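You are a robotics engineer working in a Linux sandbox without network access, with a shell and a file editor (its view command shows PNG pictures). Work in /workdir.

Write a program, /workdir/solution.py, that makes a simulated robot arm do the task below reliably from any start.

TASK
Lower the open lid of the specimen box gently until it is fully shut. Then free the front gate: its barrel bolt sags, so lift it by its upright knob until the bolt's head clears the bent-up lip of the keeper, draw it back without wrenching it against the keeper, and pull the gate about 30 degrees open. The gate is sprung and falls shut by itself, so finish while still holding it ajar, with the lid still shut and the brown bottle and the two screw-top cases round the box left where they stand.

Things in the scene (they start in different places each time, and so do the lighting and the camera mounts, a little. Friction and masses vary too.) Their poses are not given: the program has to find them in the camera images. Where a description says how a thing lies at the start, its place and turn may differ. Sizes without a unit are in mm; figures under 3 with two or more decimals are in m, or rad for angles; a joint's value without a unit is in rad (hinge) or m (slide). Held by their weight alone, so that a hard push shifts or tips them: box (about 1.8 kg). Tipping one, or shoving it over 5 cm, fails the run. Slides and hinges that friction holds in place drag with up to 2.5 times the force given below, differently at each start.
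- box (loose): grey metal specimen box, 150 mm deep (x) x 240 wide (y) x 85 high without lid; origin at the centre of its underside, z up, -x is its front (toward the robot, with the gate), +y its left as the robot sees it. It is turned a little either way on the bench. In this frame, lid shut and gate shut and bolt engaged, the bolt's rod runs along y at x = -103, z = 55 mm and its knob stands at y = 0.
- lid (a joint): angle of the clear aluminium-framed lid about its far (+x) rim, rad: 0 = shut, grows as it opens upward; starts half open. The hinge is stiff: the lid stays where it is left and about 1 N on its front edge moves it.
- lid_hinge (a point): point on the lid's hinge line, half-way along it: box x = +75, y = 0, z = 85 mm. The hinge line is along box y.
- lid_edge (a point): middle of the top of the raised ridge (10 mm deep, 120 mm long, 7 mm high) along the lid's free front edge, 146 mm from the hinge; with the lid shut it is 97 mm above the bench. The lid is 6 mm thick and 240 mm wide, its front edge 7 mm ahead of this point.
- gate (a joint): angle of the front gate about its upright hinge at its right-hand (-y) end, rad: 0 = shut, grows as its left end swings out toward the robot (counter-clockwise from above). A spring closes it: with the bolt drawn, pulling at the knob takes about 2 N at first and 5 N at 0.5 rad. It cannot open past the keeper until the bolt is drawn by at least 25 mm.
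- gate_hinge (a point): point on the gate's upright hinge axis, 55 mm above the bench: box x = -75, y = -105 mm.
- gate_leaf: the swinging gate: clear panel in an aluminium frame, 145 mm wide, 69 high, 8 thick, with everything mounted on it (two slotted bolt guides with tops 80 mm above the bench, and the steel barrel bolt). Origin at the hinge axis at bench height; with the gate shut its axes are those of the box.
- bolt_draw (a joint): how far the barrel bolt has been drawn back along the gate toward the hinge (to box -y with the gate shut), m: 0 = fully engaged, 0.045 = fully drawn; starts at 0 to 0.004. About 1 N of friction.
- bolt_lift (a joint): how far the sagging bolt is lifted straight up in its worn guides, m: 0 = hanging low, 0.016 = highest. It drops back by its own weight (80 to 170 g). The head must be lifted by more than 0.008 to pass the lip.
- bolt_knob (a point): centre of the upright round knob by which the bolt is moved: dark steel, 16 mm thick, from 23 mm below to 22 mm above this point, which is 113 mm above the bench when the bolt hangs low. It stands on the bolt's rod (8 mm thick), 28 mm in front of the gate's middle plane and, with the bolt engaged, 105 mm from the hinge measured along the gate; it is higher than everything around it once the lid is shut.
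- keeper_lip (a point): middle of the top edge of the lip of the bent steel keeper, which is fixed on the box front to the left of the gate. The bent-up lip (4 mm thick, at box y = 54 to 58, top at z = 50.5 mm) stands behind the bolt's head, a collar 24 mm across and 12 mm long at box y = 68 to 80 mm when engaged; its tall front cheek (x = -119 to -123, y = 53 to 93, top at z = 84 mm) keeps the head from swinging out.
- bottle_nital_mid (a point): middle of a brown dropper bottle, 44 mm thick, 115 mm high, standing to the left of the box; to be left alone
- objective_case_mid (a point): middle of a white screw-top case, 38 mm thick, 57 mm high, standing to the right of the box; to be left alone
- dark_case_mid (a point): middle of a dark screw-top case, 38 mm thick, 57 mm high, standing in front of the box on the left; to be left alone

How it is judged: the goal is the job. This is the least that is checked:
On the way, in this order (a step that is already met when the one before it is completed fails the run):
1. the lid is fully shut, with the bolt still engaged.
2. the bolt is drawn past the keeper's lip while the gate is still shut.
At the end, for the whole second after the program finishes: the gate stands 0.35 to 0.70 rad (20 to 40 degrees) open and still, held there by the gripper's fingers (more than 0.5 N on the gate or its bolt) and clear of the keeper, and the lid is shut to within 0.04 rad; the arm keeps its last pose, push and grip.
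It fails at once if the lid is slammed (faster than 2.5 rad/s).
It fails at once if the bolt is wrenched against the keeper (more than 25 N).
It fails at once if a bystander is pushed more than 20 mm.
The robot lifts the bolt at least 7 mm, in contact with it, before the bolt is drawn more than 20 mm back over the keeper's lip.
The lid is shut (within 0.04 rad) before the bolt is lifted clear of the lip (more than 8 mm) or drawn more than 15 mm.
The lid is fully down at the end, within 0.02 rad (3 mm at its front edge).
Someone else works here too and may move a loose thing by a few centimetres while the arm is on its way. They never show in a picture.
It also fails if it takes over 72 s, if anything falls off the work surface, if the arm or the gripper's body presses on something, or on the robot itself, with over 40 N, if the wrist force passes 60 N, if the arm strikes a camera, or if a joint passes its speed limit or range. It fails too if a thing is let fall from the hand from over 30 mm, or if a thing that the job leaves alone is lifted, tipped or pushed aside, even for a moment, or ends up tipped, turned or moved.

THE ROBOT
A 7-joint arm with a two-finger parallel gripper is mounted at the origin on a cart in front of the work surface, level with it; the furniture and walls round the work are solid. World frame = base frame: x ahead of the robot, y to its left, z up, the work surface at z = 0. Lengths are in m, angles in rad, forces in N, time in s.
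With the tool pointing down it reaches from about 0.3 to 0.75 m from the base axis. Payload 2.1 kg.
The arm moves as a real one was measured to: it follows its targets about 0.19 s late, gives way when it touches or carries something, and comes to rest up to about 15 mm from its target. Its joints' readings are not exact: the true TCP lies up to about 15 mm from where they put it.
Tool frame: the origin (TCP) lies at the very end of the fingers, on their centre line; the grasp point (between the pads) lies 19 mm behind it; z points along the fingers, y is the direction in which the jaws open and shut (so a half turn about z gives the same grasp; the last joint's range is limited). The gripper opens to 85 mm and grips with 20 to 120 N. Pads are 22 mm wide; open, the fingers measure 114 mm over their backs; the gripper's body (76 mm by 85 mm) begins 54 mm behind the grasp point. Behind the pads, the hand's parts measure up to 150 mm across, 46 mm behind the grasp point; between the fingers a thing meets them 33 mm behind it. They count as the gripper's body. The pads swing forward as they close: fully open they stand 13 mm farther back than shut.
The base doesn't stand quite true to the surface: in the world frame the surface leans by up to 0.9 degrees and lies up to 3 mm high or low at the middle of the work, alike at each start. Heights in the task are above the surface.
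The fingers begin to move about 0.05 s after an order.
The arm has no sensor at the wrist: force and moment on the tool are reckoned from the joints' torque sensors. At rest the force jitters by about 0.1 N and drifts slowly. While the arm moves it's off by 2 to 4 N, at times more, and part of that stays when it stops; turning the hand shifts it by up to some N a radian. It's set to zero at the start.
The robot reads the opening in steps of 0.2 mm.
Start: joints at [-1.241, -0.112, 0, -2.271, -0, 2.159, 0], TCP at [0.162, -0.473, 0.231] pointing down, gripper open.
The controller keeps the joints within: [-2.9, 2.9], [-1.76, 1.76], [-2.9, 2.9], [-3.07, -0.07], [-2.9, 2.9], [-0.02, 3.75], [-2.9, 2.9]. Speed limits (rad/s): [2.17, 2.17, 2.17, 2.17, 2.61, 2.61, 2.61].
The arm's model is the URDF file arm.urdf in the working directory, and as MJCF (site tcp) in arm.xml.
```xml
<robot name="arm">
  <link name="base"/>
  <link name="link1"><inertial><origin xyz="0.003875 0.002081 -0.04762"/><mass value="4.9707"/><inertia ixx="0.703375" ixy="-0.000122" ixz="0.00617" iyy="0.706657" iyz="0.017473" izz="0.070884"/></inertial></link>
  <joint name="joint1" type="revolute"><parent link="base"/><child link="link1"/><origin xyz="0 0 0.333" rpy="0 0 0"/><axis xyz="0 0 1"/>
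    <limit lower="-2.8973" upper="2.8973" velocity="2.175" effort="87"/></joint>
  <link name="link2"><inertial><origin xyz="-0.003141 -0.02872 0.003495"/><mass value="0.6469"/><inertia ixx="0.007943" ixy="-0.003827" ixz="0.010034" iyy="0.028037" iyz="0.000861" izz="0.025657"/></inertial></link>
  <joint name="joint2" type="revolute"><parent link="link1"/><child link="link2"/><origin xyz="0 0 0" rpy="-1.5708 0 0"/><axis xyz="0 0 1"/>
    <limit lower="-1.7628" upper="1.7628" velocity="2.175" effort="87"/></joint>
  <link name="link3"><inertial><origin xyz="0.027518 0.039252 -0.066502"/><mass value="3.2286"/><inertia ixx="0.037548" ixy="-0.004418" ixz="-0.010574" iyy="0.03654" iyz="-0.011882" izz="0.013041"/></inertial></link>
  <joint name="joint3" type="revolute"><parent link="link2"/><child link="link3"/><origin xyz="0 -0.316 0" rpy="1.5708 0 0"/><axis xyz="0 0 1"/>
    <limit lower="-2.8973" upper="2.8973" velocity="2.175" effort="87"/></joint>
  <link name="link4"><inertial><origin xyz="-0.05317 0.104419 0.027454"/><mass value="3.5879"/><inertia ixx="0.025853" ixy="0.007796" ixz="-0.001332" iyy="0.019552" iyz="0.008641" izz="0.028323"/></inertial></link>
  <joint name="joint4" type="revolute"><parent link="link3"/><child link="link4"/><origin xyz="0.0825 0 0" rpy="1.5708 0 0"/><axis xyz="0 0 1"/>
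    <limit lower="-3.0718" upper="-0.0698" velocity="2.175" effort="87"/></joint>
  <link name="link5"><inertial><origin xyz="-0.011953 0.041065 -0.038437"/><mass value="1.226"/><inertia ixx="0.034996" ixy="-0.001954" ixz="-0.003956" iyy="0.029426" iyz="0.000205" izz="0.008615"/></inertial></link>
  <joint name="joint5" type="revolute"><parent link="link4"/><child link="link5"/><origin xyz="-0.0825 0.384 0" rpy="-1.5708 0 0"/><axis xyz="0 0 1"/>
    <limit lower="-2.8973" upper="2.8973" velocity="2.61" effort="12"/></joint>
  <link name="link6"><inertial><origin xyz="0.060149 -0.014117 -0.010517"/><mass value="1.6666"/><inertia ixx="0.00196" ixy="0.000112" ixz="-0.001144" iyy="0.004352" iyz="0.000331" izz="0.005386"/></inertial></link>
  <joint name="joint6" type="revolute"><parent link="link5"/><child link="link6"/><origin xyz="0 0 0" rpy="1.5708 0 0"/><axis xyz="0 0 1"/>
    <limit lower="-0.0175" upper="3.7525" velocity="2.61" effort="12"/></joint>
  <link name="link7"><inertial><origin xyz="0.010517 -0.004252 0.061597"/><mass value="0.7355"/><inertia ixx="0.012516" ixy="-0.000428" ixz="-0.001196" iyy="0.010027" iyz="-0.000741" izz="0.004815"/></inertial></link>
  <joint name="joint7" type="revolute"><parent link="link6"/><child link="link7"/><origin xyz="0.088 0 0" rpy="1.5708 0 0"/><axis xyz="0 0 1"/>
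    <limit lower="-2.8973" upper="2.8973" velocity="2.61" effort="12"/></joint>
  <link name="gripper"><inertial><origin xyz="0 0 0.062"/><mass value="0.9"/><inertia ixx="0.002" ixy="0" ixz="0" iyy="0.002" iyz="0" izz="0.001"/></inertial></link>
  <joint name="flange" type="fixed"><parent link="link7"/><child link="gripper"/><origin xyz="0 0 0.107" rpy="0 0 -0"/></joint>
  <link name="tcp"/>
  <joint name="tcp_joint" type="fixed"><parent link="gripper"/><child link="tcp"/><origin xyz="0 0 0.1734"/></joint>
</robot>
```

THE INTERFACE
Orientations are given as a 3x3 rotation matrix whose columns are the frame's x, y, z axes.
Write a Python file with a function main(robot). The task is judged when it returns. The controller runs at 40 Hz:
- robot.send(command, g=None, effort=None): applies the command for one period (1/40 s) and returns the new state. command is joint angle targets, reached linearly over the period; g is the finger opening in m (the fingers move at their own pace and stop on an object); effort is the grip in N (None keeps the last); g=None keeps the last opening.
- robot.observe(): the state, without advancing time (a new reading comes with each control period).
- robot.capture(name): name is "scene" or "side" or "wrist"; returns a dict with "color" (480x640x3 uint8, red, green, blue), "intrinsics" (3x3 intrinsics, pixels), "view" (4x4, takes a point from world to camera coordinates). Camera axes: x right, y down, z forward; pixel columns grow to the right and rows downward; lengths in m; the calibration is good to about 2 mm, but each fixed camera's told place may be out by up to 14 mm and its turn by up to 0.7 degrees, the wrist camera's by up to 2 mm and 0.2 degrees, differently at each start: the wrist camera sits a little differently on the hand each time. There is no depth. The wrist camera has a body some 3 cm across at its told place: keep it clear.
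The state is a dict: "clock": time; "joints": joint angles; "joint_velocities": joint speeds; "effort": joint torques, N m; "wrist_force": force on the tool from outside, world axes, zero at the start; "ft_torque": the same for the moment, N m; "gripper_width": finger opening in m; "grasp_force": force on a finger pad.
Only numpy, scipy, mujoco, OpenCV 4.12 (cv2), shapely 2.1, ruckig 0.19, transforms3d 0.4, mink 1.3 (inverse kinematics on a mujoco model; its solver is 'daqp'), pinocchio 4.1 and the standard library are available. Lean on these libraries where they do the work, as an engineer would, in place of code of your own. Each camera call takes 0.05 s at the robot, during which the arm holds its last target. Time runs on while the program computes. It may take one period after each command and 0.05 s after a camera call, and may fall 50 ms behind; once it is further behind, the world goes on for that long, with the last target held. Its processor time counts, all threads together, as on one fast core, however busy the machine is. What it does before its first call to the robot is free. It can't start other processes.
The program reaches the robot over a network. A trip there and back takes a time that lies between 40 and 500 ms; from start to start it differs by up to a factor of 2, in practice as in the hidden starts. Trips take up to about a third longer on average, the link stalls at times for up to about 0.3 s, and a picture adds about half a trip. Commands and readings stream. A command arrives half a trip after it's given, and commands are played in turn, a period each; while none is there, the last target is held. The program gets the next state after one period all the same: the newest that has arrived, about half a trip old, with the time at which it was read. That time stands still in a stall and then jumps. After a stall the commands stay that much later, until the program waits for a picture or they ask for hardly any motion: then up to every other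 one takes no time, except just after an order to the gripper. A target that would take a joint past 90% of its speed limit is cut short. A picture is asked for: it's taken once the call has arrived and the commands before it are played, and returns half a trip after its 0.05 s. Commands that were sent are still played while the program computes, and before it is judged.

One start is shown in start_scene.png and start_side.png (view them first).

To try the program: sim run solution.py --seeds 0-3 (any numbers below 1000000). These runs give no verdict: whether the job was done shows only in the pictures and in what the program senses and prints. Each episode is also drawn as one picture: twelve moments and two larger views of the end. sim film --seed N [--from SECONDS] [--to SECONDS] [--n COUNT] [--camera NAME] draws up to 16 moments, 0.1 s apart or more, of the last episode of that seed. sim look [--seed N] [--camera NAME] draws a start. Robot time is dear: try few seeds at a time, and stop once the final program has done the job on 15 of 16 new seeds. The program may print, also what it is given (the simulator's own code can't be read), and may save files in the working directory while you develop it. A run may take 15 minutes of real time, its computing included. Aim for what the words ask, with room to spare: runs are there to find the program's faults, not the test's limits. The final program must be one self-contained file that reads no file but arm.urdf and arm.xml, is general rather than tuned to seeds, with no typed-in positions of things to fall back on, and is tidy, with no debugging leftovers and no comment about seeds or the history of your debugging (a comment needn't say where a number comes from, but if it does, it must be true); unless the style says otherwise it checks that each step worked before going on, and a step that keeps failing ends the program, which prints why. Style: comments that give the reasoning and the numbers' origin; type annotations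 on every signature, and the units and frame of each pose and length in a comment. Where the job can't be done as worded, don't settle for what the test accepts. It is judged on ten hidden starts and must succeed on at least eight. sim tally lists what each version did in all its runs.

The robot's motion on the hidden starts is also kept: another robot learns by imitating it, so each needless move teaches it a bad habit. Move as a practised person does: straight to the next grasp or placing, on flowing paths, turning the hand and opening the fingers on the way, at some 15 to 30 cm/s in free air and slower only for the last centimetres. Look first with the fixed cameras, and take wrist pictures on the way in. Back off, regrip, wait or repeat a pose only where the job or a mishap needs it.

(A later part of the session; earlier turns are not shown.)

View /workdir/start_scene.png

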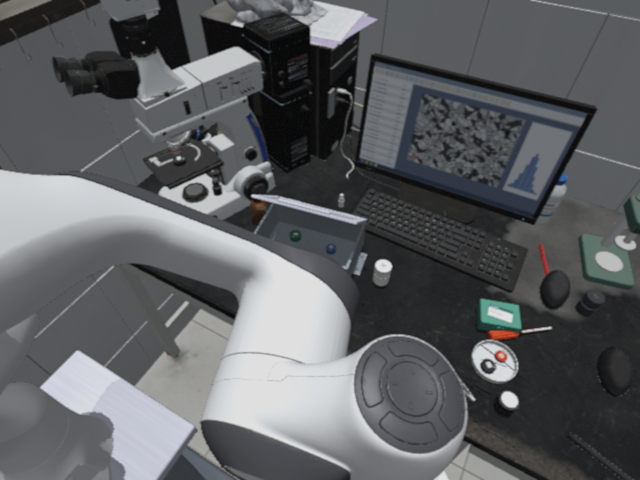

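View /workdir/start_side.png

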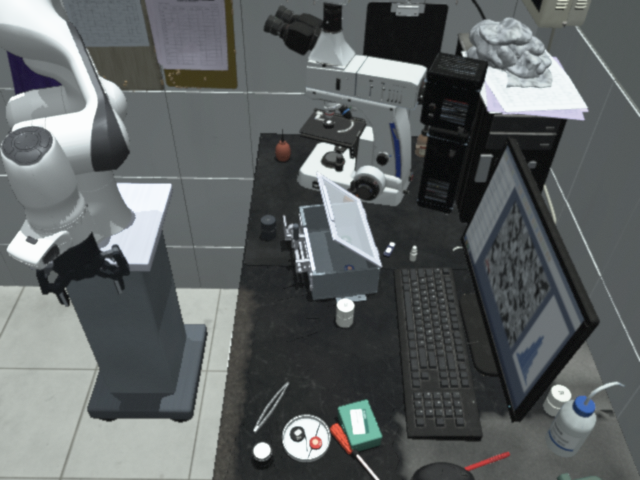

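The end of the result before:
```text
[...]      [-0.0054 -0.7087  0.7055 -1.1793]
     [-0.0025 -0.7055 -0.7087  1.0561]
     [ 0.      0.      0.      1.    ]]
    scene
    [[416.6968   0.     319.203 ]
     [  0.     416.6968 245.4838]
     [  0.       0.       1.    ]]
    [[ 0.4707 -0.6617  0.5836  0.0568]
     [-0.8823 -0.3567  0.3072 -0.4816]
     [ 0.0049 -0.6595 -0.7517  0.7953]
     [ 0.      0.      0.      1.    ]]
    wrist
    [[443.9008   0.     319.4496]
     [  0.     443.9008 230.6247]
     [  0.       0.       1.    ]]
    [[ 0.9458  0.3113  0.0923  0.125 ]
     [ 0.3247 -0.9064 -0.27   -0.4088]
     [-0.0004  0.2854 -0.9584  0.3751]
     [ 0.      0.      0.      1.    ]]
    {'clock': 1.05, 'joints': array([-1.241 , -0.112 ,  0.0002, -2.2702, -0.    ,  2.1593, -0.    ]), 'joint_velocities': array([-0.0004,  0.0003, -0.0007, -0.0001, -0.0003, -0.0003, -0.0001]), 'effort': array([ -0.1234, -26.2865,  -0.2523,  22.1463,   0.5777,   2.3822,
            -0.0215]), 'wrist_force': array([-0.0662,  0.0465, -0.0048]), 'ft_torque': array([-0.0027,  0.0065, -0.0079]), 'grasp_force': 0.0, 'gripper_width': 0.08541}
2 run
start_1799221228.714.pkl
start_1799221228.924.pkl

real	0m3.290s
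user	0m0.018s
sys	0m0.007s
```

```bash
cd /workdir; cat > dev/a.py <<'E'
import pickle,glob,numpy as np,cv2
np.set_printoptions(precision=4,suppress=True)
fs=sorted(glob.glob('data/start*'))
ds=[pickle.load(open(f,'rb')) for f in fs]
def bp(c,u,v,z):
    T=np.linalg.inv(c['view']); d=T[:3,:3]@np.linalg.solve(c['intrinsics'],[u,v,1]); return T[:3,3]+d*(z-T[2,3])/d[2]
c=ds[0]['side']
print(bp(c,304,347,0),bp(c,375,343,0))
c=ds[1]['side']
print(bp(c,200+(628-432)/1.6,130+264/1.6,0),bp(c,200+(730-432)/1.6,130+254/1.6,0))
print('eyepiece',[bp(c,270,15,z) for z in (.35,.4,.45)], bp(c,310,185,0),bp(c,405,205,0))
cv2.imwrite('m.png',np.hstack([cv2.resize(d['side']['color'][y:y+180,260:410,::-1],None,fx=6,fy=6,interpolation=cv2.INTER_CUBIC) for d,y in zip(ds,(195,150))]))
E
python dev/a.py
```

View /workdir/m.png

```text
[ 0.4961 -0.4136  0.    ] [ 0.649  -0.4087  0.    ]
[ 0.5504 -0.3029  0.    ] [ 0.6994 -0.2851  0.    ]
eyepiece [array([0.4135, 0.3957, 0.35  ]), array([0.4224, 0.2842, 0.4   ]), array([0.4313, 0.1727, 0.45  ])] [0.5195 0.094  0.    ] [0.775  0.0082 0.    ]
```

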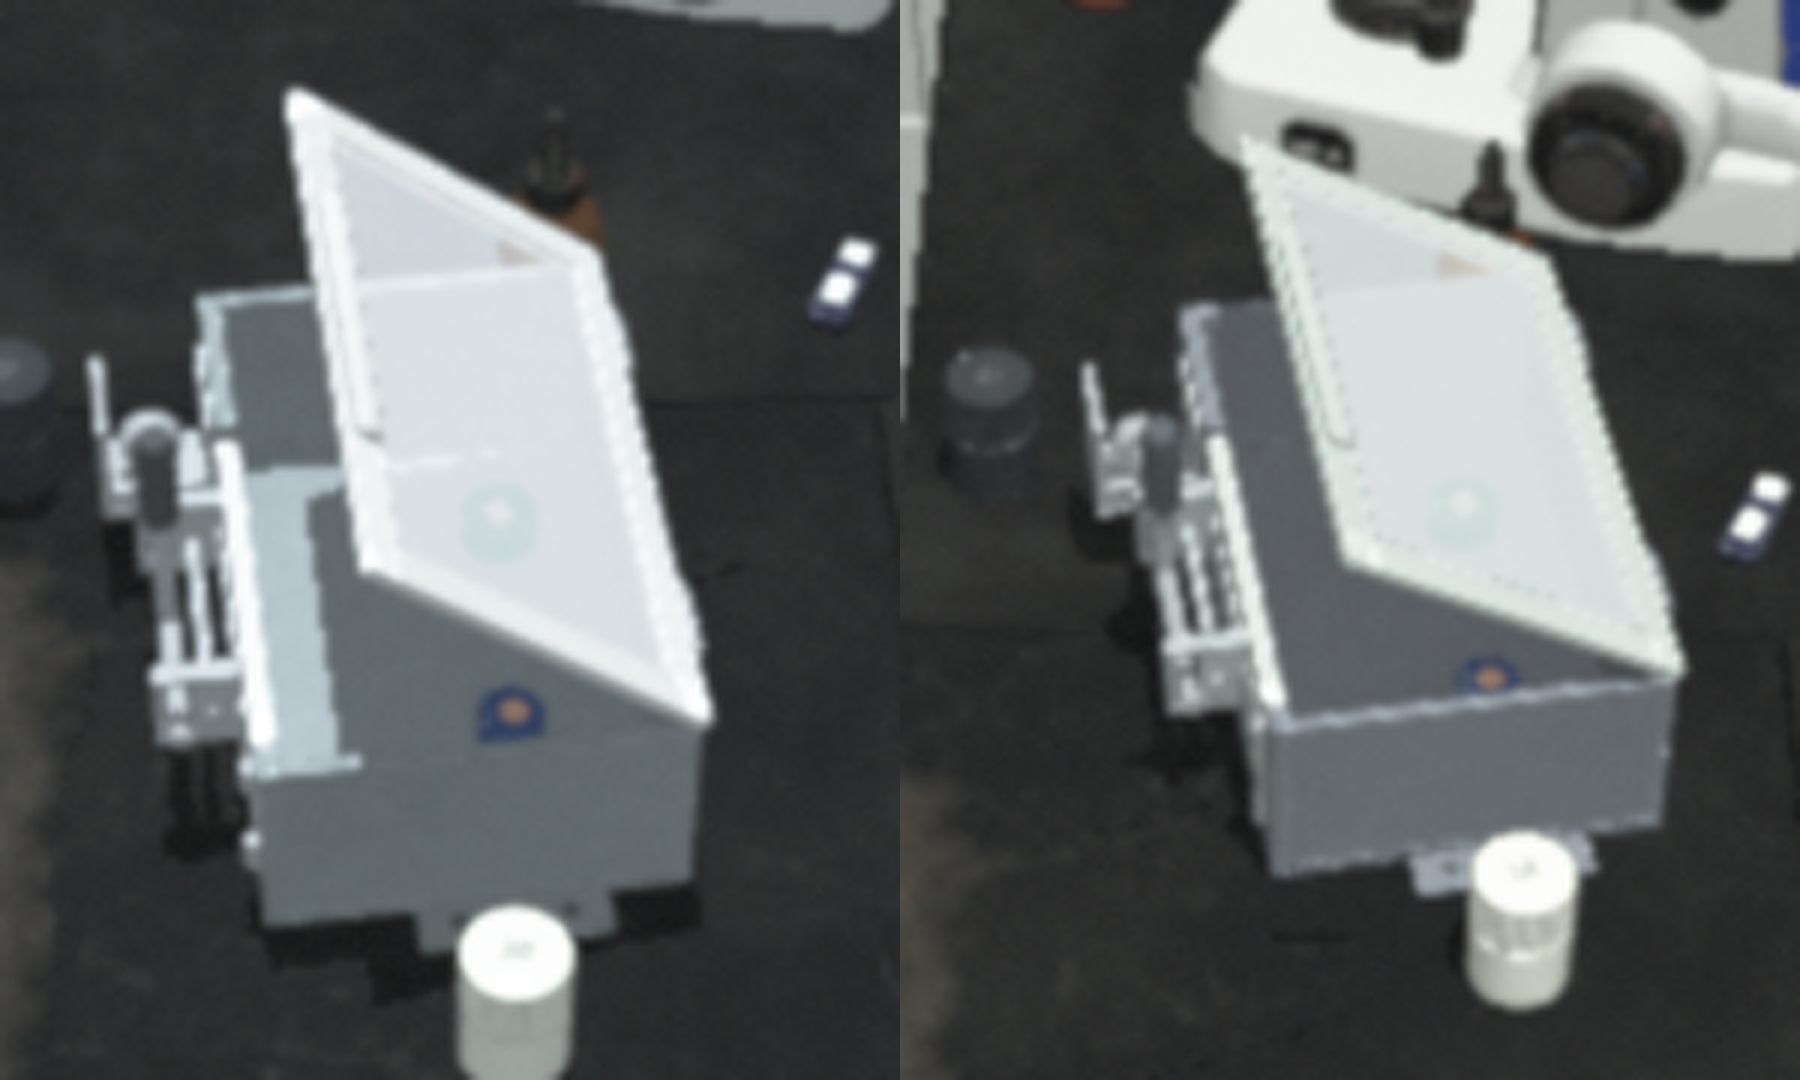

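```bash
cd /workdir; cat > dev/explore.py <<'E'
import numpy as np, pickle, mujoco
from scipy.spatial.transform import Rotation as Rot
m=mujoco.MjModel.from_xml_path('arm.xml'); d=mujoco.MjData(m)
def fk(q):
    d.qpos[:]=q; mujoco.mj_kinematics(m,d); mujoco.mj_comPos(m,d)
    return d.site_xpos[0].copy(), d.site_xmat[0].reshape(3,3).copy()
def ik(q,p,yaw):
    R=Rot.from_euler('z',yaw).as_matrix()@np.diag([1,-1,-1.]); q=q.copy()
    for i in range(4):
        a,b=fk(q); J=np.zeros((6,7)); mujoco.mj_jacSite(m,d,J[:3],J[3:],0)
        e=np.r_[p-a,Rot.from_matrix(R@b.T).as_rotvec()]; J[:,2]=0
        q+=np.linalg.lstsq(J,e,rcond=None)[0]
    return q
def main(robot):
    s=robot.observe(); q=s['joints'].copy(); log=[]; pics=[]
    cur=np.r_[fk(q)[0],-1.241]
    def go(t,T,g=None,hold=0):
        nonlocal q,cur
        t=np.array(t); n=int(T*40)
        for i in range(1,n+1+hold):
            u=min(1,i/n); x=cur+(t-cur)*(10*u**3-15*u**4+6*u**5)
            q=ik(q,x[:3],x[3]); s=robot.send(q,g); log.append((q.copy(),x,s))
        cur=t
    def pic(n='wrist'):
        c=robot.capture(n); pics.append((n,c,robot.observe()))
    pic('side')
    bx,by,yw=0.565,-0.291,0.05
    go([bx-.08,by,.28,yw],2.0,0.085); pic(); go(cur,0.5); pic(); pic('side'); pic('scene')
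    go([bx-.02,by,.26,yw],0.8,0.05,30); pic()
    go([bx-.15,by,.26,yw],1.0,0.05); go([bx-.15,by,.17,yw],1.0,0.05,30); pic(); pic('side'); pic('scene')
    go([bx-.15,by,.182,yw],0.6,0.05,40)
    go([bx-.15,by-.038,.182,yw],1.0,0.05,40); pic()
    go([bx-.19,by-.055,.182,yw+.5],1.5,0.016,40); pic()
    pickle.dump((log,pics),open('data/explore0.pkl','wb'))
E
sim run dev/explore.py --seeds 0
cat > dev/b.py <<'E'
import pickle,numpy as np,cv2,sys
sys.path.insert(0,'dev')
from explore import *
np.set_printoptions(precision=4,suppress=True,linewidth=200)
log,pics=pickle.load(open('data/explore0.pkl','rb'))
for i,(q,x,s) in enumerate(log):
    if i%4==0: print(i,round(s['clock'],3),x,(fk(s['joints'])[0]-x[:3]).round(4)*1000,((s['joints']-q)*1000).round(1),s['wrist_force'].round(1))
for n,c,s in pics:
    if n=='wrist':
        p,R=fk(s['joints']);T=np.eye(4);T[:3,:3]=R;T[:3,3]=p
        print(s['clock'],np.linalg.inv(c['view']@T)[:3].ravel())
w=[c['color'][...,::-1] for n,c,s in pics if n=='wrist']
cv2.imwrite('m.png',np.vstack([np.hstack(w[:3]),np.hstack(w[3:6])]))
E
python dev/b.py; python -c "import matplotlib"
```

View /workdir/m.png

```text
seed 0: ran (17.44 s)
  peaks (forces smoothed over 0.04 s; joint_speed as a share of its limit): {'wrist_N': 1.26, 'joint_speed': 0.32}
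seed 0 drawn, picture: /workdir/pics/film_3_0.png
1 run
0 0.242 [ 0.1621 -0.4733  0.2318 -1.241 ] [-0. -0. -0.] [-0.  -0.8 -0.  -1.2 -0.   1.5 -0.1] [-0.  -0.1  0. ]
4 0.342 [ 0.1628 -0.4729  0.2319 -1.2381] [-0.7 -0.4 -0.1] [-1.6 -0.2 -0.  -0.8 -0.   1.8  1.1] [-0.1 -0.2  0.1]
8 0.442 [ 0.166  -0.4712  0.2324 -1.2256] [-3.9 -2.2 -0.6] [-8.7  2.2  0.   0.6 -0.   2.7  6.5] [-0.2 -0.2  0.1]
12 0.542 [ 0.1728 -0.4673  0.2334 -1.1982] [-10.7  -6.1  -1.6] [-24.2   7.2  -0.    3.4   0.    4.9  18.4] [-0.1 -0.2  0. ]
16 0.642 [ 0.1841 -0.461   0.2351 -1.1533] [-21.7 -12.3  -3.3] [-49.9  14.7   0.4   7.2  -0.    8.6  37.7] [-0.1 -0.5  0.3]
20 0.742 [ 0.1999 -0.452   0.2375 -1.0898] [-35.8 -20.7  -5.6] [-83.4  23.5   1.2  10.6  -0.   14.1  64.5] [-0.4  0.2 -0.9]
24 0.842 [ 0.2202 -0.4405  0.2405 -1.0086] [-50.7 -30.2  -8.7] [-119.8   32.     1.8   11.7   -0.    21.4   93.5] [-1.3  0.2  0.4]
28 0.942 [ 0.2444 -0.4269  0.2441 -0.9119] [-64.9 -40.2 -12.3] [-155.4   37.7    2.5    8.2   -0.    30.7  120.2] [-1.2 -1.3 -0.5]
32 1.042 [ 0.2717 -0.4115  0.2482 -0.803 ] [-77.  -49.5 -16. ] [-187.1   37.8    3.4   -1.9   -0.    41.6  144.6] [-2.5  0.4 -0.5]
36 1.142 [ 0.3009 -0.3949  0.2525 -0.6859] [-86.2 -56.9 -19. ] [-211.9   28.8    4.6  -20.1   -0.    52.1  166.4] [-2.1 -0.1 -1.8]
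40 1.242 [ 0.3311 -0.3779  0.257  -0.5653] [-92.6 -60.8 -21. ] [-227.3    9.9    6.   -46.7   -0.    60.5  184.9] [-2.9 -0.6 -0.8]
44 1.333 [ 0.361  -0.361   0.2615 -0.4458] [-98.1 -62.7 -22.6] [-237.2  -16.4    7.4  -80.3   -0.    69.1  202.8] [-3.3 -0.1 -0.5]
48 1.442 [ 0.3894 -0.345   0.2657 -0.3322] [-95.7 -58.8 -22.3] [-225.4  -45.5    8.8 -112.9   -0.    74.4  208.7] [-1.7  0.2 -0.1]
52 1.542 [ 0.4152 -0.3304  0.2696 -0.229 ] [-92.3 -54.1 -20.6] [-209.4  -73.2    9.6 -140.7   -0.    77.9  211.4] [-4.1 -1.  -1.5]
56 1.642 [ 0.4376 -0.3178  0.2729 -0.1397] [-86.3 -46.8 -16.9] [-185.7  -99.    10.1 -162.2    0.    78.4  206.4] [-1.1 -0.2 -0.5]
60 1.742 [ 0.4557 -0.3076  0.2756 -0.0672] [-77.4 -38.3 -12.6] [-157.1 -114.8   10.4 -171.6   -0.    76.6  193.1] [-1.1  0.5 -1.7]
64 1.842 [ 0.4693 -0.2999  0.2777 -0.013 ] [-65.7 -29.4  -9. ] [-126.  -117.1   10.5 -167.3    0.    72.9  171.7] [-5.  -0.1 -1. ]
68 1.942 [ 0.4782 -0.2948  0.279   0.023 ] [-52.  -20.5  -6.5] [ -94.9 -107.1   10.5 -150.6    0.    67.1  143.9] [-3.6  0.5 -0.8]
72 2.033 [ 0.4831 -0.2921  0.2797  0.0424] [-39. -13.  -5.] [ -68.5  -90.6   10.5 -127.9    0.    60.3  115.9] [-4.5  0.5 -1.9]
76 2.142 [ 0.4848 -0.2911  0.28    0.0494] [-23.7  -5.   -3.7] [-40.5 -66.   10.5 -95.2   0.   50.6  81.8] [-4.3  0.  -3.1]
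80 2.533 [ 0.485 -0.291  0.28   0.05 ] [-0.5  2.9 -2.9] [ -6.4 -15.6  10.4 -30.4  -0.   30.1  22.1] [-5.6 -2.1 -1.9]
84 2.633 [ 0.485 -0.291  0.28   0.05 ] [-0.1  2.7 -2.8] [ -6.4 -13.7  10.4 -27.8   0.   28.9  19.3] [-4.8 -1.9 -1.9]
88 2.733 [ 0.485 -0.291  0.28   0.05 ] [ 0.   2.6 -2.7] [ -6.5 -13.4  10.4 -27.    0.   28.1  18.2] [-5.  -1.9 -2.1]
92 2.833 [ 0.485 -0.291  0.28   0.05 ] [ 0.1  2.6 -2.5] [ -6.4 -13.4  10.4 -26.6   0.   27.8  17.7] [-4.9 -1.9 -1.9]
96 2.933 [ 0.485 -0.291  0.28   0.05 ] [ 0.1  2.6 -2.5] [ -6.4 -13.4  10.4 -26.5   0.   27.6  17.5] [-4.8 -1.9 -2. ]
100 3.917 [ 0.485 -0.291  0.28   0.05 ] [ 0.   2.6 -2.5] [ -6.5 -13.4  10.4 -26.5   0.   27.6  17.3] [-4.8 -2.  -2.1]
104 4.017 [ 0.4868 -0.291   0.2794  0.05  ] [-1.7  2.6 -1.9] [ -8.  -18.4  10.4 -31.2   0.   27.3  15.7] [-5.  -1.9 -2. ]
108 4.117 [ 0.4934 -0.291   0.2772  0.05  ] [-8.3  2.6  0.3] [-13.9 -36.8  10.4 -48.6   0.   26.3   9.9] [-4.8 -2.1 -2.1]
112 4.217 [ 0.5047 -0.291   0.2734  0.05  ] [-19.6   2.6   4.1] [-23.8 -68.8  10.4 -79.6   0.   25.3  -0. ] [-4.6 -1.8 -1.9]
116 4.317 [ 0.5185 -0.291   0.2688  0.05  ] [-33.    2.4   8.7] [ -35.4 -106.9   10.4 -117.5    0.    25.3  -11.7] [-5.2 -1.7 -2.5]
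120 4.417 [ 0.5315 -0.291   0.2645  0.05  ] [-43.4   2.2  12.6] [ -43.9 -137.3   10.4 -148.9    0.    26.7  -22.1] [-6.4 -1.7 -3. ]
124 4.508 [ 0.5406 -0.291   0.2615  0.05  ] [-46.8   2.5  14.3] [ -45.5 -148.9   10.4 -161.9    0.    28.3  -29.3] [-5.9 -2.8 -0.3]
128 4.617 [ 0.5446 -0.291   0.2601  0.05  ] [-39.8   3.3  12.5] [ -37.8 -131.    10.4 -145.2    0.    29.3  -32.3] [-7.6 -1.6 -0.4]
132 4.708 [ 0.545 -0.291  0.26   0.05 ] [-29.    4.    8.6] [ -27.6 -100.4   10.4 -115.7    0.    29.4  -29.1] [-5.3 -1.2  0.7]
136 4.817 [ 0.545 -0.291  0.26   0.05 ] [-16.4   4.4   3.2] [-16.9 -62.7  10.4 -79.6   0.   29.4 -22.2] [-5.1 -1.9 -1.4]
140 4.917 [ 0.545 -0.291  0.26   0.05 ] [-8.1  4.1 -1.1] [-10.9 -35.5  10.4 -54.    0.   29.4 -17.7] [-4.5 -1.2 -1.6]
144 5.017 [ 0.545 -0.291  0.26   0.05 ] [-3.7  3.  -3.7] [ -9.1 -19.5  10.4 -38.8   0.1  29.4 -16.3] [-6.1 -1.4 -2.5]
148 5.108 [ 0.545 -0.291  0.26   0.05 ] [-1.9  1.9 -4.3] [ -9.1 -13.2  10.3 -32.    0.1  29.4 -16.3] [-6.1 -2.1 -1.4]
152 5.217 [ 0.545 -0.291  0.26   0.05 ] [-1.   1.4 -3.7] [ -9.1 -11.8  10.3 -28.8   0.1  29.1 -16.3] [-6.7 -2.6 -0.3]
156 5.308 [ 0.545 -0.291  0.26   0.05 ] [-0.7  1.2 -3. ] [ -9.1 -11.8  10.3 -27.1   0.   28.2 -16.3] [-6.  -2.4 -1. ]
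160 5.417 [ 0.545 -0.291  0.26   0.05 ] [-0.5  1.2 -2.6] [ -9.1 -11.8  10.3 -26.2   0.   27.7 -16.4] [-6.3 -2.2 -0.9]
164 5.808 [ 0.5445 -0.291   0.26    0.05  ] [-0.   1.2 -2.6] [ -8.7 -10.5  10.3 -24.3   0.   27.  -16. ] [-6.2 -2.2 -1. ]
168 5.908 [ 0.5397 -0.291   0.26    0.05  ] [ 4.7  1.2 -2.6] [ -5.    2.5  10.3  -6.5   0.1  22.2 -12.3] [-6.2 -2.3 -1. ]
172 6.008 [ 0.5279 -0.291   0.26    0.05  ] [16.6  1.2 -2.6] [ 4.3 34.2 10.3 36.6  0.1 10.8 -3. ] [-6.3 -2.3 -1. ]
176 6.108 [ 0.5092 -0.291   0.26    0.05  ] [35.2  1.1 -2.6] [ 19.7  83.1  10.2 101.7   0.   -5.5  12.4] [-6.2 -2.1 -1.1]
180 6.208 [ 0.4861 -0.291   0.26    0.05  ] [57.7  0.5 -2.7] [ 39.9 142.5   8.8 178.    0.  -23.5  32.7] [-5.1 -2.4 -1.1]
184 6.308 [ 0.462 -0.291  0.26   0.05 ] [78.8 -1.2 -3.5] [ 62.  200.3   4.8 247.9   0.  -38.5  55.3] [-4.2 -1.2 -0.9]
188 6.408 [ 0.4407 -0.291   0.26    0.05  ] [89.9 -2.6 -5.4] [ 76.2 236.3   1.9 285.    0.  -48.6  76.7] [-3.3 -2.3 -0.6]
192 6.508 [ 0.4253 -0.291   0.26    0.05  ] [87.2 -4.2 -6.5] [ 76.7 239.2   0.7 281.5  -0.  -54.4  84.2] [-4.9 -1.7 -0.7]
196 6.608 [ 0.4171 -0.291   0.26    0.05  ] [72.1 -6.2 -5.6] [ 63.6 209.5  -0.3 243.3  -0.  -55.7  74.4] [-5.  -1.6 -1.3]
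200 6.708 [ 0.415 -0.291  0.26   0.05 ] [50.4 -7.8 -3.6] [ 42.1 158.7  -1.3 184.   -0.  -50.9  54.5] [-4.2 -0.4 -1.3]
204 6.808 [ 0.415  -0.291   0.2597  0.05  ] [29.7 -7.9 -1.3] [ 21.6 106.   -1.8 125.5  -0.  -45.2  35. ] [-7.6 -1.5 -1.4]
208 6.908 [ 0.415  -0.291   0.2564  0.05  ] [15.1 -6.1  3.4] [  8.8  61.7  -1.9  85.1  -0.  -47.2  22.4] [-6.6 -0.7  0.8]
212 7.008 [ 0.415  -0.291   0.2482  0.05  ] [ 7.4 -3.3 12.2] [  4.8  27.9  -1.9  69.2  -0.  -62.4  17.7] [-6.8 -1.9 -1.5]
216 7.1 [ 0.415  -0.291   0.2352  0.05  ] [ 4.7 -1.4 24.9] [  4.8   2.7  -1.8  74.5  -0.  -90.6  17.2] [-6.7 -1.  -0.7]
220 7.208 [ 0.415  -0.291   0.2192  0.05  ] [ 3.8 -0.7 38.7] [   4.8  -19.2   -1.8   86.7   -0.  -122.4   17.1] [-5.1 -0.4 -0.7]
224 7.308 [ 0.415  -0.291   0.2025  0.05  ] [ 3.2 -0.3 50.4] [   4.8  -40.9   -1.8   93.9    0.  -148.1   17.1] [-4.3 -2.4 -1. ]
228 7.408 [ 0.415  -0.291   0.1878  0.05  ] [ 2.2  0.4 56.6] [   4.8  -59.9   -1.8   89.3   -0.  -158.6   17.1] [-4.7 -2.3 -0.4]
232 7.508 [ 0.415  -0.291   0.1771  0.05  ] [ 1.3  1.  54.3] [   4.8  -67.3   -1.8   75.1    0.  -149.1   17. ] [-3.8 -0.2  0.1]
236 7.608 [ 0.415  -0.291   0.1714  0.05  ] [ 0.6  1.5 43.8] [   4.8  -59.6   -1.8   55.4    0.  -121.4   17.1] [-4.5 -0.6 -0.9]
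240 7.708 [ 0.415 -0.291  0.17   0.05 ] [ 0.   1.9 28.6] [  4.8 -40.6  -1.8  35.4  -0.  -84.1  17. ] [-4.6 -0.6 -2.2]
244 7.808 [ 0.415 -0.291  0.17   0.05 ] [-0.4  2.1 14.3] [  4.8 -19.6  -1.8  20.5  -0.  -51.   16.9] [-4.3 -1.2 -1.7]
248 7.908 [ 0.415 -0.291  0.17   0.05 ] [-0.5  2.2  4.7] [  4.8  -3.6  -1.8  12.9   0.  -30.   16.9] [-3.6 -1.1 -1.2]
252 8.008 [ 0.415 -0.291  0.17   0.05 ] [-0.3  2.1  0.4] [  4.8   4.8  -1.8  11.1   0.  -21.2  16.9] [-5.  -1.7 -0.9]
256 8.108 [ 0.415 -0.291  0.17   0.05 ] [-0.1  1.9 -0.2] [  4.8   6.4  -1.8  11.1   0.  -19.2  16.9] [-4.2 -1.2 -0. ]
260 8.208 [ 0.415 -0.291  0.17   0.05 ] [ 0.1  1.8 -0.1] [  4.8   6.4  -1.8  11.    0.  -18.3  16.9] [-4.5 -1.3 -0.1]
264 8.308 [ 0.415 -0.291  0.17   0.05 ] [ 0.2  1.7 -0.1] [  4.8   6.4  -1.8  11.1   0.  -18.1  16.9] [-4.7 -1.5  0.2]
268 8.408 [ 0.415 -0.291  0.17   0.05 ] [ 0.2  1.7 -0.1] [  4.8   6.4  -1.8  11.1   0.  -18.   16.9] [-4.7 -1.5  0.1]
272 9.392 [ 0.415 -0.291  0.17   0.05 ] [ 0.2  1.7 -0.1] [  4.8   6.4  -1.8  11.    0.  -18.   16.9] [-4.8 -1.4  0.2]
276 9.492 [ 0.415  -0.291   0.1708  0.05  ] [ 0.2  1.7 -0.9] [  4.8   7.7  -1.8  10.3   0.  -16.   16.9] [-4.7 -1.6  0.1]
280 9.592 [ 0.415  -0.291   0.1733  0.05  ] [ 0.2  1.7 -3.4] [ 4.8 11.7 -1.8  7.9  0.  -9.5 16.9] [-4.7 -1.5  0.1]
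284 9.692 [ 0.415  -0.291   0.1769  0.05  ] [ 0.2  1.7 -7. ] [ 4.8 17.4 -1.8  4.2 -0.  -0.2 16.9] [-4.7 -1.5  0.1]
288 9.792 [ 0.415  -0.291   0.1802  0.05  ] [  0.2   1.7 -10.3] [ 4.8 22.5 -1.8  0.9  0.   8.2 16.9] [-4.8 -1.6  0.1]
292 9.892 [ 0.415  -0.291   0.1818  0.05  ] [  0.2   1.7 -11.9] [ 4.8 25.  -1.8 -0.8  0.  12.4 16.9] [-4.8 -1.7  0.2]
296 9.992 [ 0.415 -0.291  0.182  0.05 ] [  0.3   1.6 -11.7] [ 4.8 24.4 -1.8 -0.9  0.  12.9 16.8] [-5.2 -2.3 -0.1]
300 10.092 [ 0.415 -0.291  0.182  0.05 ] [  0.8   1.3 -10.1] [ 4.8 21.5 -1.8 -0.7  0.  12.9 16.8] [-5.1 -0.8  0.1]
304 10.192 [ 0.415 -0.291  0.182  0.05 ] [ 1.4  0.9 -8. ] [ 4.8 17.7 -1.8 -0.5 -0.  12.9 16.8] [-4.3 -1.1  0.1]
308 10.292 [ 0.415 -0.291  0.182  0.05 ] [ 1.8  0.6 -6.5] [ 4.8 14.7 -1.8 -0.5  0.  12.9 16.8] [-4.2 -2.  -0.5]
312 10.383 [ 0.415 -0.291  0.182  0.05 ] [ 1.9  0.5 -6. ] [ 4.8 13.5 -1.8 -0.5  0.  12.9 16.8] [-4.6 -2.  -0.1]
316 10.483 [ 0.415 -0.291  0.182  0.05 ] [ 2.   0.5 -5.9] [ 4.8 13.4 -1.8 -0.5 -0.  12.9 16.8] [-4.4 -1.7 -0.4]
320 10.592 [ 0.415 -0.291  0.182  0.05 ] [ 2.   0.5 -5.9] [ 4.8 13.4 -1.8 -0.5 -0.  12.9 16.7] [-4.3 -1.8 -0.2]
324 10.692 [ 0.415 -0.291  0.182  0.05 ] [ 2.   0.5 -5.9] [ 4.8 13.4 -1.8 -0.5 -0.  12.9 16.8] [-4.4 -1.8 -0.3]
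328 10.792 [ 0.415 -0.291  0.182  0.05 ] [ 2.   0.5 -5.9] [ 4.8 13.4 -1.8 -0.5 -0.  12.9 16.8] [-4.5 -1.9 -0.1]
332 10.892 [ 0.415 -0.291  0.182  0.05 ] [ 2.   0.5 -5.9] [ 4.8 13.4 -1.8 -0.5  0.  12.9 16.8] [-4.4 -1.9  0. ]
336 10.983 [ 0.415 -0.291  0.182  0.05 ] [ 2.   0.5 -5.9] [ 4.8 13.4 -1.8 -0.5  0.  12.9 16.8] [-4.4 -1.8 -0.2]
340 11.092 [ 0.415  -0.2916  0.182   0.05  ] [ 2.   1.1 -5.9] [ 5.8 12.4 -1.8 -1.7  0.  13.1 17.8] [-4.5 -1.7 -0.1]
344 11.192 [ 0.415 -0.294  0.182  0.05 ] [ 2.   3.5 -5.9] [ 9.7  8.6 -1.8 -6.4  0.  13.9 21.6] [-4.5 -1.8 -0.3]
348 11.292 [ 0.415  -0.2985  0.182   0.05  ] [ 2.   8.  -5.9] [ 16.8   1.3  -1.8 -15.3   0.   15.6  28.8] [-4.6 -1.9 -0.4]
352 11.392 [ 0.415  -0.3047  0.182   0.05  ] [ 2.  14.3 -5.9] [ 26.7  -8.9  -1.8 -27.8   0.   17.9  38.3] [-4.7 -1.8 -0.3]
356 11.492 [ 0.415  -0.3118  0.182   0.05  ] [ 2.1 21.1 -5.7] [ 37.4 -20.6  -1.8 -41.8   0.   20.7  48. ] [-4.8 -1.4 -0.8]
360 11.583 [ 0.415  -0.3185  0.182   0.05  ] [ 2.  26.3 -4.9] [ 45.2 -31.8  -1.8 -54.2   0.   23.6  54.9] [-4.1 -0.7 -0.9]
364 11.692 [ 0.415 -0.324  0.182  0.05 ] [ 1.4 27.3 -3.1] [ 45.5 -41.1  -1.8 -61.5   0.   25.9  54.9] [-4.5 -1.3 -0.3]
368 11.792 [ 0.415  -0.3275  0.182   0.05  ] [ 0.3 24.5 -1. ] [ 39.6 -45.5  -1.8 -62.5   0.   27.5  49.5] [-3.9 -1.2 -1.3]
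372 11.892 [ 0.415  -0.3289  0.182   0.05  ] [-0.5 18.8  0.3] [ 29.8 -42.6  -1.8 -56.2   0.   28.1  40.2] [-3.2 -1.7 -1.4]
376 11.992 [ 0.415 -0.329  0.182  0.05 ] [-0.8 12.5  0.6] [ 19.6 -34.6  -1.8 -46.1   0.   28.2  30.6] [-3.8 -1.8 -1.8]
380 12.092 [ 0.415 -0.329  0.182  0.05 ] [-0.7  7.7  0.2] [ 12.4 -25.9  -1.8 -36.7   0.   28.1  23.6] [-4.4 -2.  -1.3]
384 12.192 [ 0.415 -0.329  0.182  0.05 ] [-0.3  5.  -0.6] [  8.8 -18.9  -1.8 -29.8   0.   27.6  20. ] [-4.4 -1.8 -2.2]
388 12.292 [ 0.415 -0.329  0.182  0.05 ] [ 0.3  4.1 -1.2] [  8.2 -14.6  -1.8 -26.    0.   27.2  19.1] [-5.3 -0.7 -1.5]
392 12.392 [ 0.415 -0.329  0.182  0.05 ] [ 0.6  3.8 -1.5] [  8.3 -12.8  -1.8 -24.4   0.   26.9  19. ] [-5.7 -0.6 -0.9]
396 12.492 [ 0.415 -0.329  0.182  0.05 ] [ 0.7  3.8 -1.4] [  8.2 -12.5  -1.8 -23.9   0.   26.5  18.9] [-5.4 -0.6 -0.9]
400 12.592 [ 0.415 -0.329  0.182  0.05 ] [ 0.7  3.7 -1.3] [  8.2 -12.5  -1.8 -23.6   0.   26.3  18.9] [-5.4 -0.4 -1.1]
404 12.692 [ 0.415 -0.329  0.182  0.05 ] [ 0.8  3.7 -1.3] [  8.2 -12.5  -1.8 -23.5   0.   26.2  18.9] [-5.4 -0.4 -1.1]
408 12.792 [ 0.415 -0.329  0.182  0.05 ] [ 0.8  3.7 -1.3] [  8.2 -12.5  -1.8 -23.5   0.   26.2  18.9] [-5.2 -0.3 -1.1]
412 12.883 [ 0.415 -0.329  0.182  0.05 ] [ 0.8  3.7 -1.3] [  8.2 -12.5  -1.8 -23.5   0.   26.1  18.9] [-5.2 -0.5 -1. ]
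416 13.292 [ 0.415 -0.329  0.182  0.05 ] [ 0.8  3.7 -1.3] [  8.2 -12.5  -1.8 -23.5   0.   26.1  18.9] [-5.2 -0.6 -1. ]
420 13.383 [ 0.4148 -0.3291  0.182   0.0525] [ 1.   3.8 -1.3] [  8.6 -12.2  -1.8 -23.1   0.   26.1  21.8] [-5.2 -0.6 -1.1]
424 13.492 [ 0.4139 -0.3295  0.182   0.0633] [ 1.8  4.2 -1.3] [ 10.1 -11.   -1.8 -21.5   0.   25.7  34.1] [-5.4 -0.6 -1.1]
428 13.592 [ 0.4121 -0.3302  0.182   0.0858] [ 3.6  4.9 -1.3] [ 13.4  -8.4  -1.8 -18.3   0.   25.   59.7] [-5.2 -0.6 -1.1]
432 13.692 [ 0.4093 -0.3314  0.182   0.1209] [ 6.4  6.1 -1.3] [ 18.5  -4.4  -1.8 -13.2   0.   23.9  97.6] [-5.1 -0.7 -1. ]
436 13.792 [ 0.4056 -0.333   0.182   0.1676] [10.1  7.7 -1.3] [ 25.2   0.8  -1.8  -6.6   0.   22.4 142.4] [-4.7 -0.6 -1.1]
440 13.892 [ 0.4011 -0.3349  0.182   0.2233] [14.   9.1 -1.3] [ 32.1   7.   -1.8   1.1   0.   20.4 187. ] [-5.2  0.7 -0.2]
444 13.992 [ 0.3962 -0.337   0.182   0.2844] [17.5  9.7 -1.4] [ 37.3  13.6  -1.8   9.4   0.   18.1 224.5] [-6.5  0.2  0.2]
448 14.092 [ 0.3913 -0.3391  0.182   0.3466] [20.2  9.4 -1.5] [ 40.4  20.2  -1.8  17.7  -0.   15.5 249.8] [-6.2 -0.8 -0.8]
452 14.192 [ 0.3866 -0.3411  0.182   0.4055] [22.   8.3 -1.6] [ 41.2  26.4  -1.8  25.4   0.   12.9 260. ] [-5.2 -2.4 -0.2]
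456 14.292 [ 0.3824 -0.3428  0.182   0.4571] [22.7  6.5 -1.7] [ 39.8  31.8  -1.8  31.9   0.   10.4 254. ] [-5.8 -2.  -1. ]
460 14.392 [ 0.3791 -0.3442  0.182   0.4982] [22.2  4.3 -2.2] [ 36.3  35.9  -1.8  36.    0.    9.1 232.4] [-5.5 -3.6 -0.7]
464 14.492 [ 0.3768 -0.3452  0.182   0.527 ] [20.4  2.2 -3.3] [ 31.2  38.8  -1.8  37.1   0.    8.4 197.7] [-5.  -3.4 -0.6]
468 14.592 [ 0.3755 -0.3458  0.182   0.5434] [17.7  0.3 -4.4] [ 25.1  39.8  -1.8  35.7   0.    8.1 154.4] [-6.1 -4.  -2.2]
472 14.692 [ 0.375  -0.346   0.182   0.5494] [14.5 -1.3 -5. ] [ 18.9  38.4  -1.8  32.5  -0.    7.9 108.9] [-5.2 -2.6 -2.7]
476 14.792 [ 0.375 -0.346  0.182  0.55 ] [11.7 -2.4 -5.1] [13.7 35.4 -1.8 28.8  0.   7.9 69.7] [-5.1 -3.3 -1.9]
480 14.892 [ 0.375 -0.346  0.182  0.55 ] [ 9.9 -3.  -4.9] [10.6 32.4 -1.8 25.7 -0.   7.9 43.3] [-4.7 -4.  -0.9]
484 14.992 [ 0.375 -0.346  0.182  0.55 ] [ 9.  -3.  -4.6] [ 9.3 30.1 -1.8 23.6  0.   7.9 29.3] [-5.3 -3.6 -1.1]
488 15.092 [ 0.375 -0.346  0.182  0.55 ] [ 8.7 -2.8 -4.4] [ 9.3 28.7 -1.8 22.4  0.   7.9 23.5] [-5.6 -3.8 -0.7]
492 15.183 [ 0.375 -0.346  0.182  0.55 ] [ 8.6 -2.7 -4.3] [ 9.3 28.2 -1.8 21.9  0.   7.9 21.3] [-6.  -4.  -0.7]
496 15.292 [ 0.375 -0.346  0.182  0.55 ] [ 8.6 -2.6 -4.3] [ 9.3 28.  -1.8 21.7  0.   7.9 20.2] [-5.7 -4.1 -0.6]
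500 15.392 [ 0.375 -0.346  0.182  0.55 ] [ 8.6 -2.6 -4.4] [ 9.3 28.  -1.8 21.6 -0.   7.9 19.8] [-5.8 -4.3 -0.7]
504 15.483 [ 0.375 -0.346  0.182  0.55 ] [ 8.5 -2.6 -4.4] [ 9.3 28.  -1.8 21.6  0.   7.9 19.7] [-6.  -4.3 -0.7]
508 15.592 [ 0.375 -0.346  0.182  0.55 ] [ 8.5 -2.6 -4.4] [ 9.3 28.  -1.8 21.6  0.   7.9 19.6] [-5.9 -4.4 -0.7]
512 15.692 [ 0.375 -0.346  0.182  0.55 ] [ 8.5 -2.6 -4.4] [ 9.3 28.1 -1.8 21.6  0.   7.9 19.6] [-5.8 -4.4 -0.8]
2.5083 [ 0.0124  0.9583  0.2855 -0.0763 -0.9999  0.0115  0.0049  0.0128  0.0014 -0.2856  0.9584 -0.1434]
3.3083 [-0.0008  0.9588  0.2842 -0.0729 -1.     -0.0008  0.0002  0.0142  0.0004 -0.2842  0.9588 -0.1434]
5.7333 [-0.0008  0.9587  0.2843 -0.0729 -1.     -0.0009  0.0002  0.0142  0.0004 -0.2843  0.9587 -0.1434]
8.775 [-0.0008  0.9588  0.2842 -0.0729 -1.     -0.0008  0.0001  0.0142  0.0004 -0.2842  0.9588 -0.1434]
13.2667 [-0.0008  0.9587  0.2843 -0.0729 -1.     -0.0008  0.0001  0.0142  0.0004 -0.2843  0.9587 -0.1434]
16.0667 [-0.0008  0.9588  0.2842 -0.0729 -1.     -0.0008  0.0001  0.0142  0.0004 -0.2842  0.9588 -0.1434]
Traceback (most recent call last):
  File "<string>", line 1, in <module>
    import matplotlib
ModuleNotFoundError: No module named 'matplotlib'
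```

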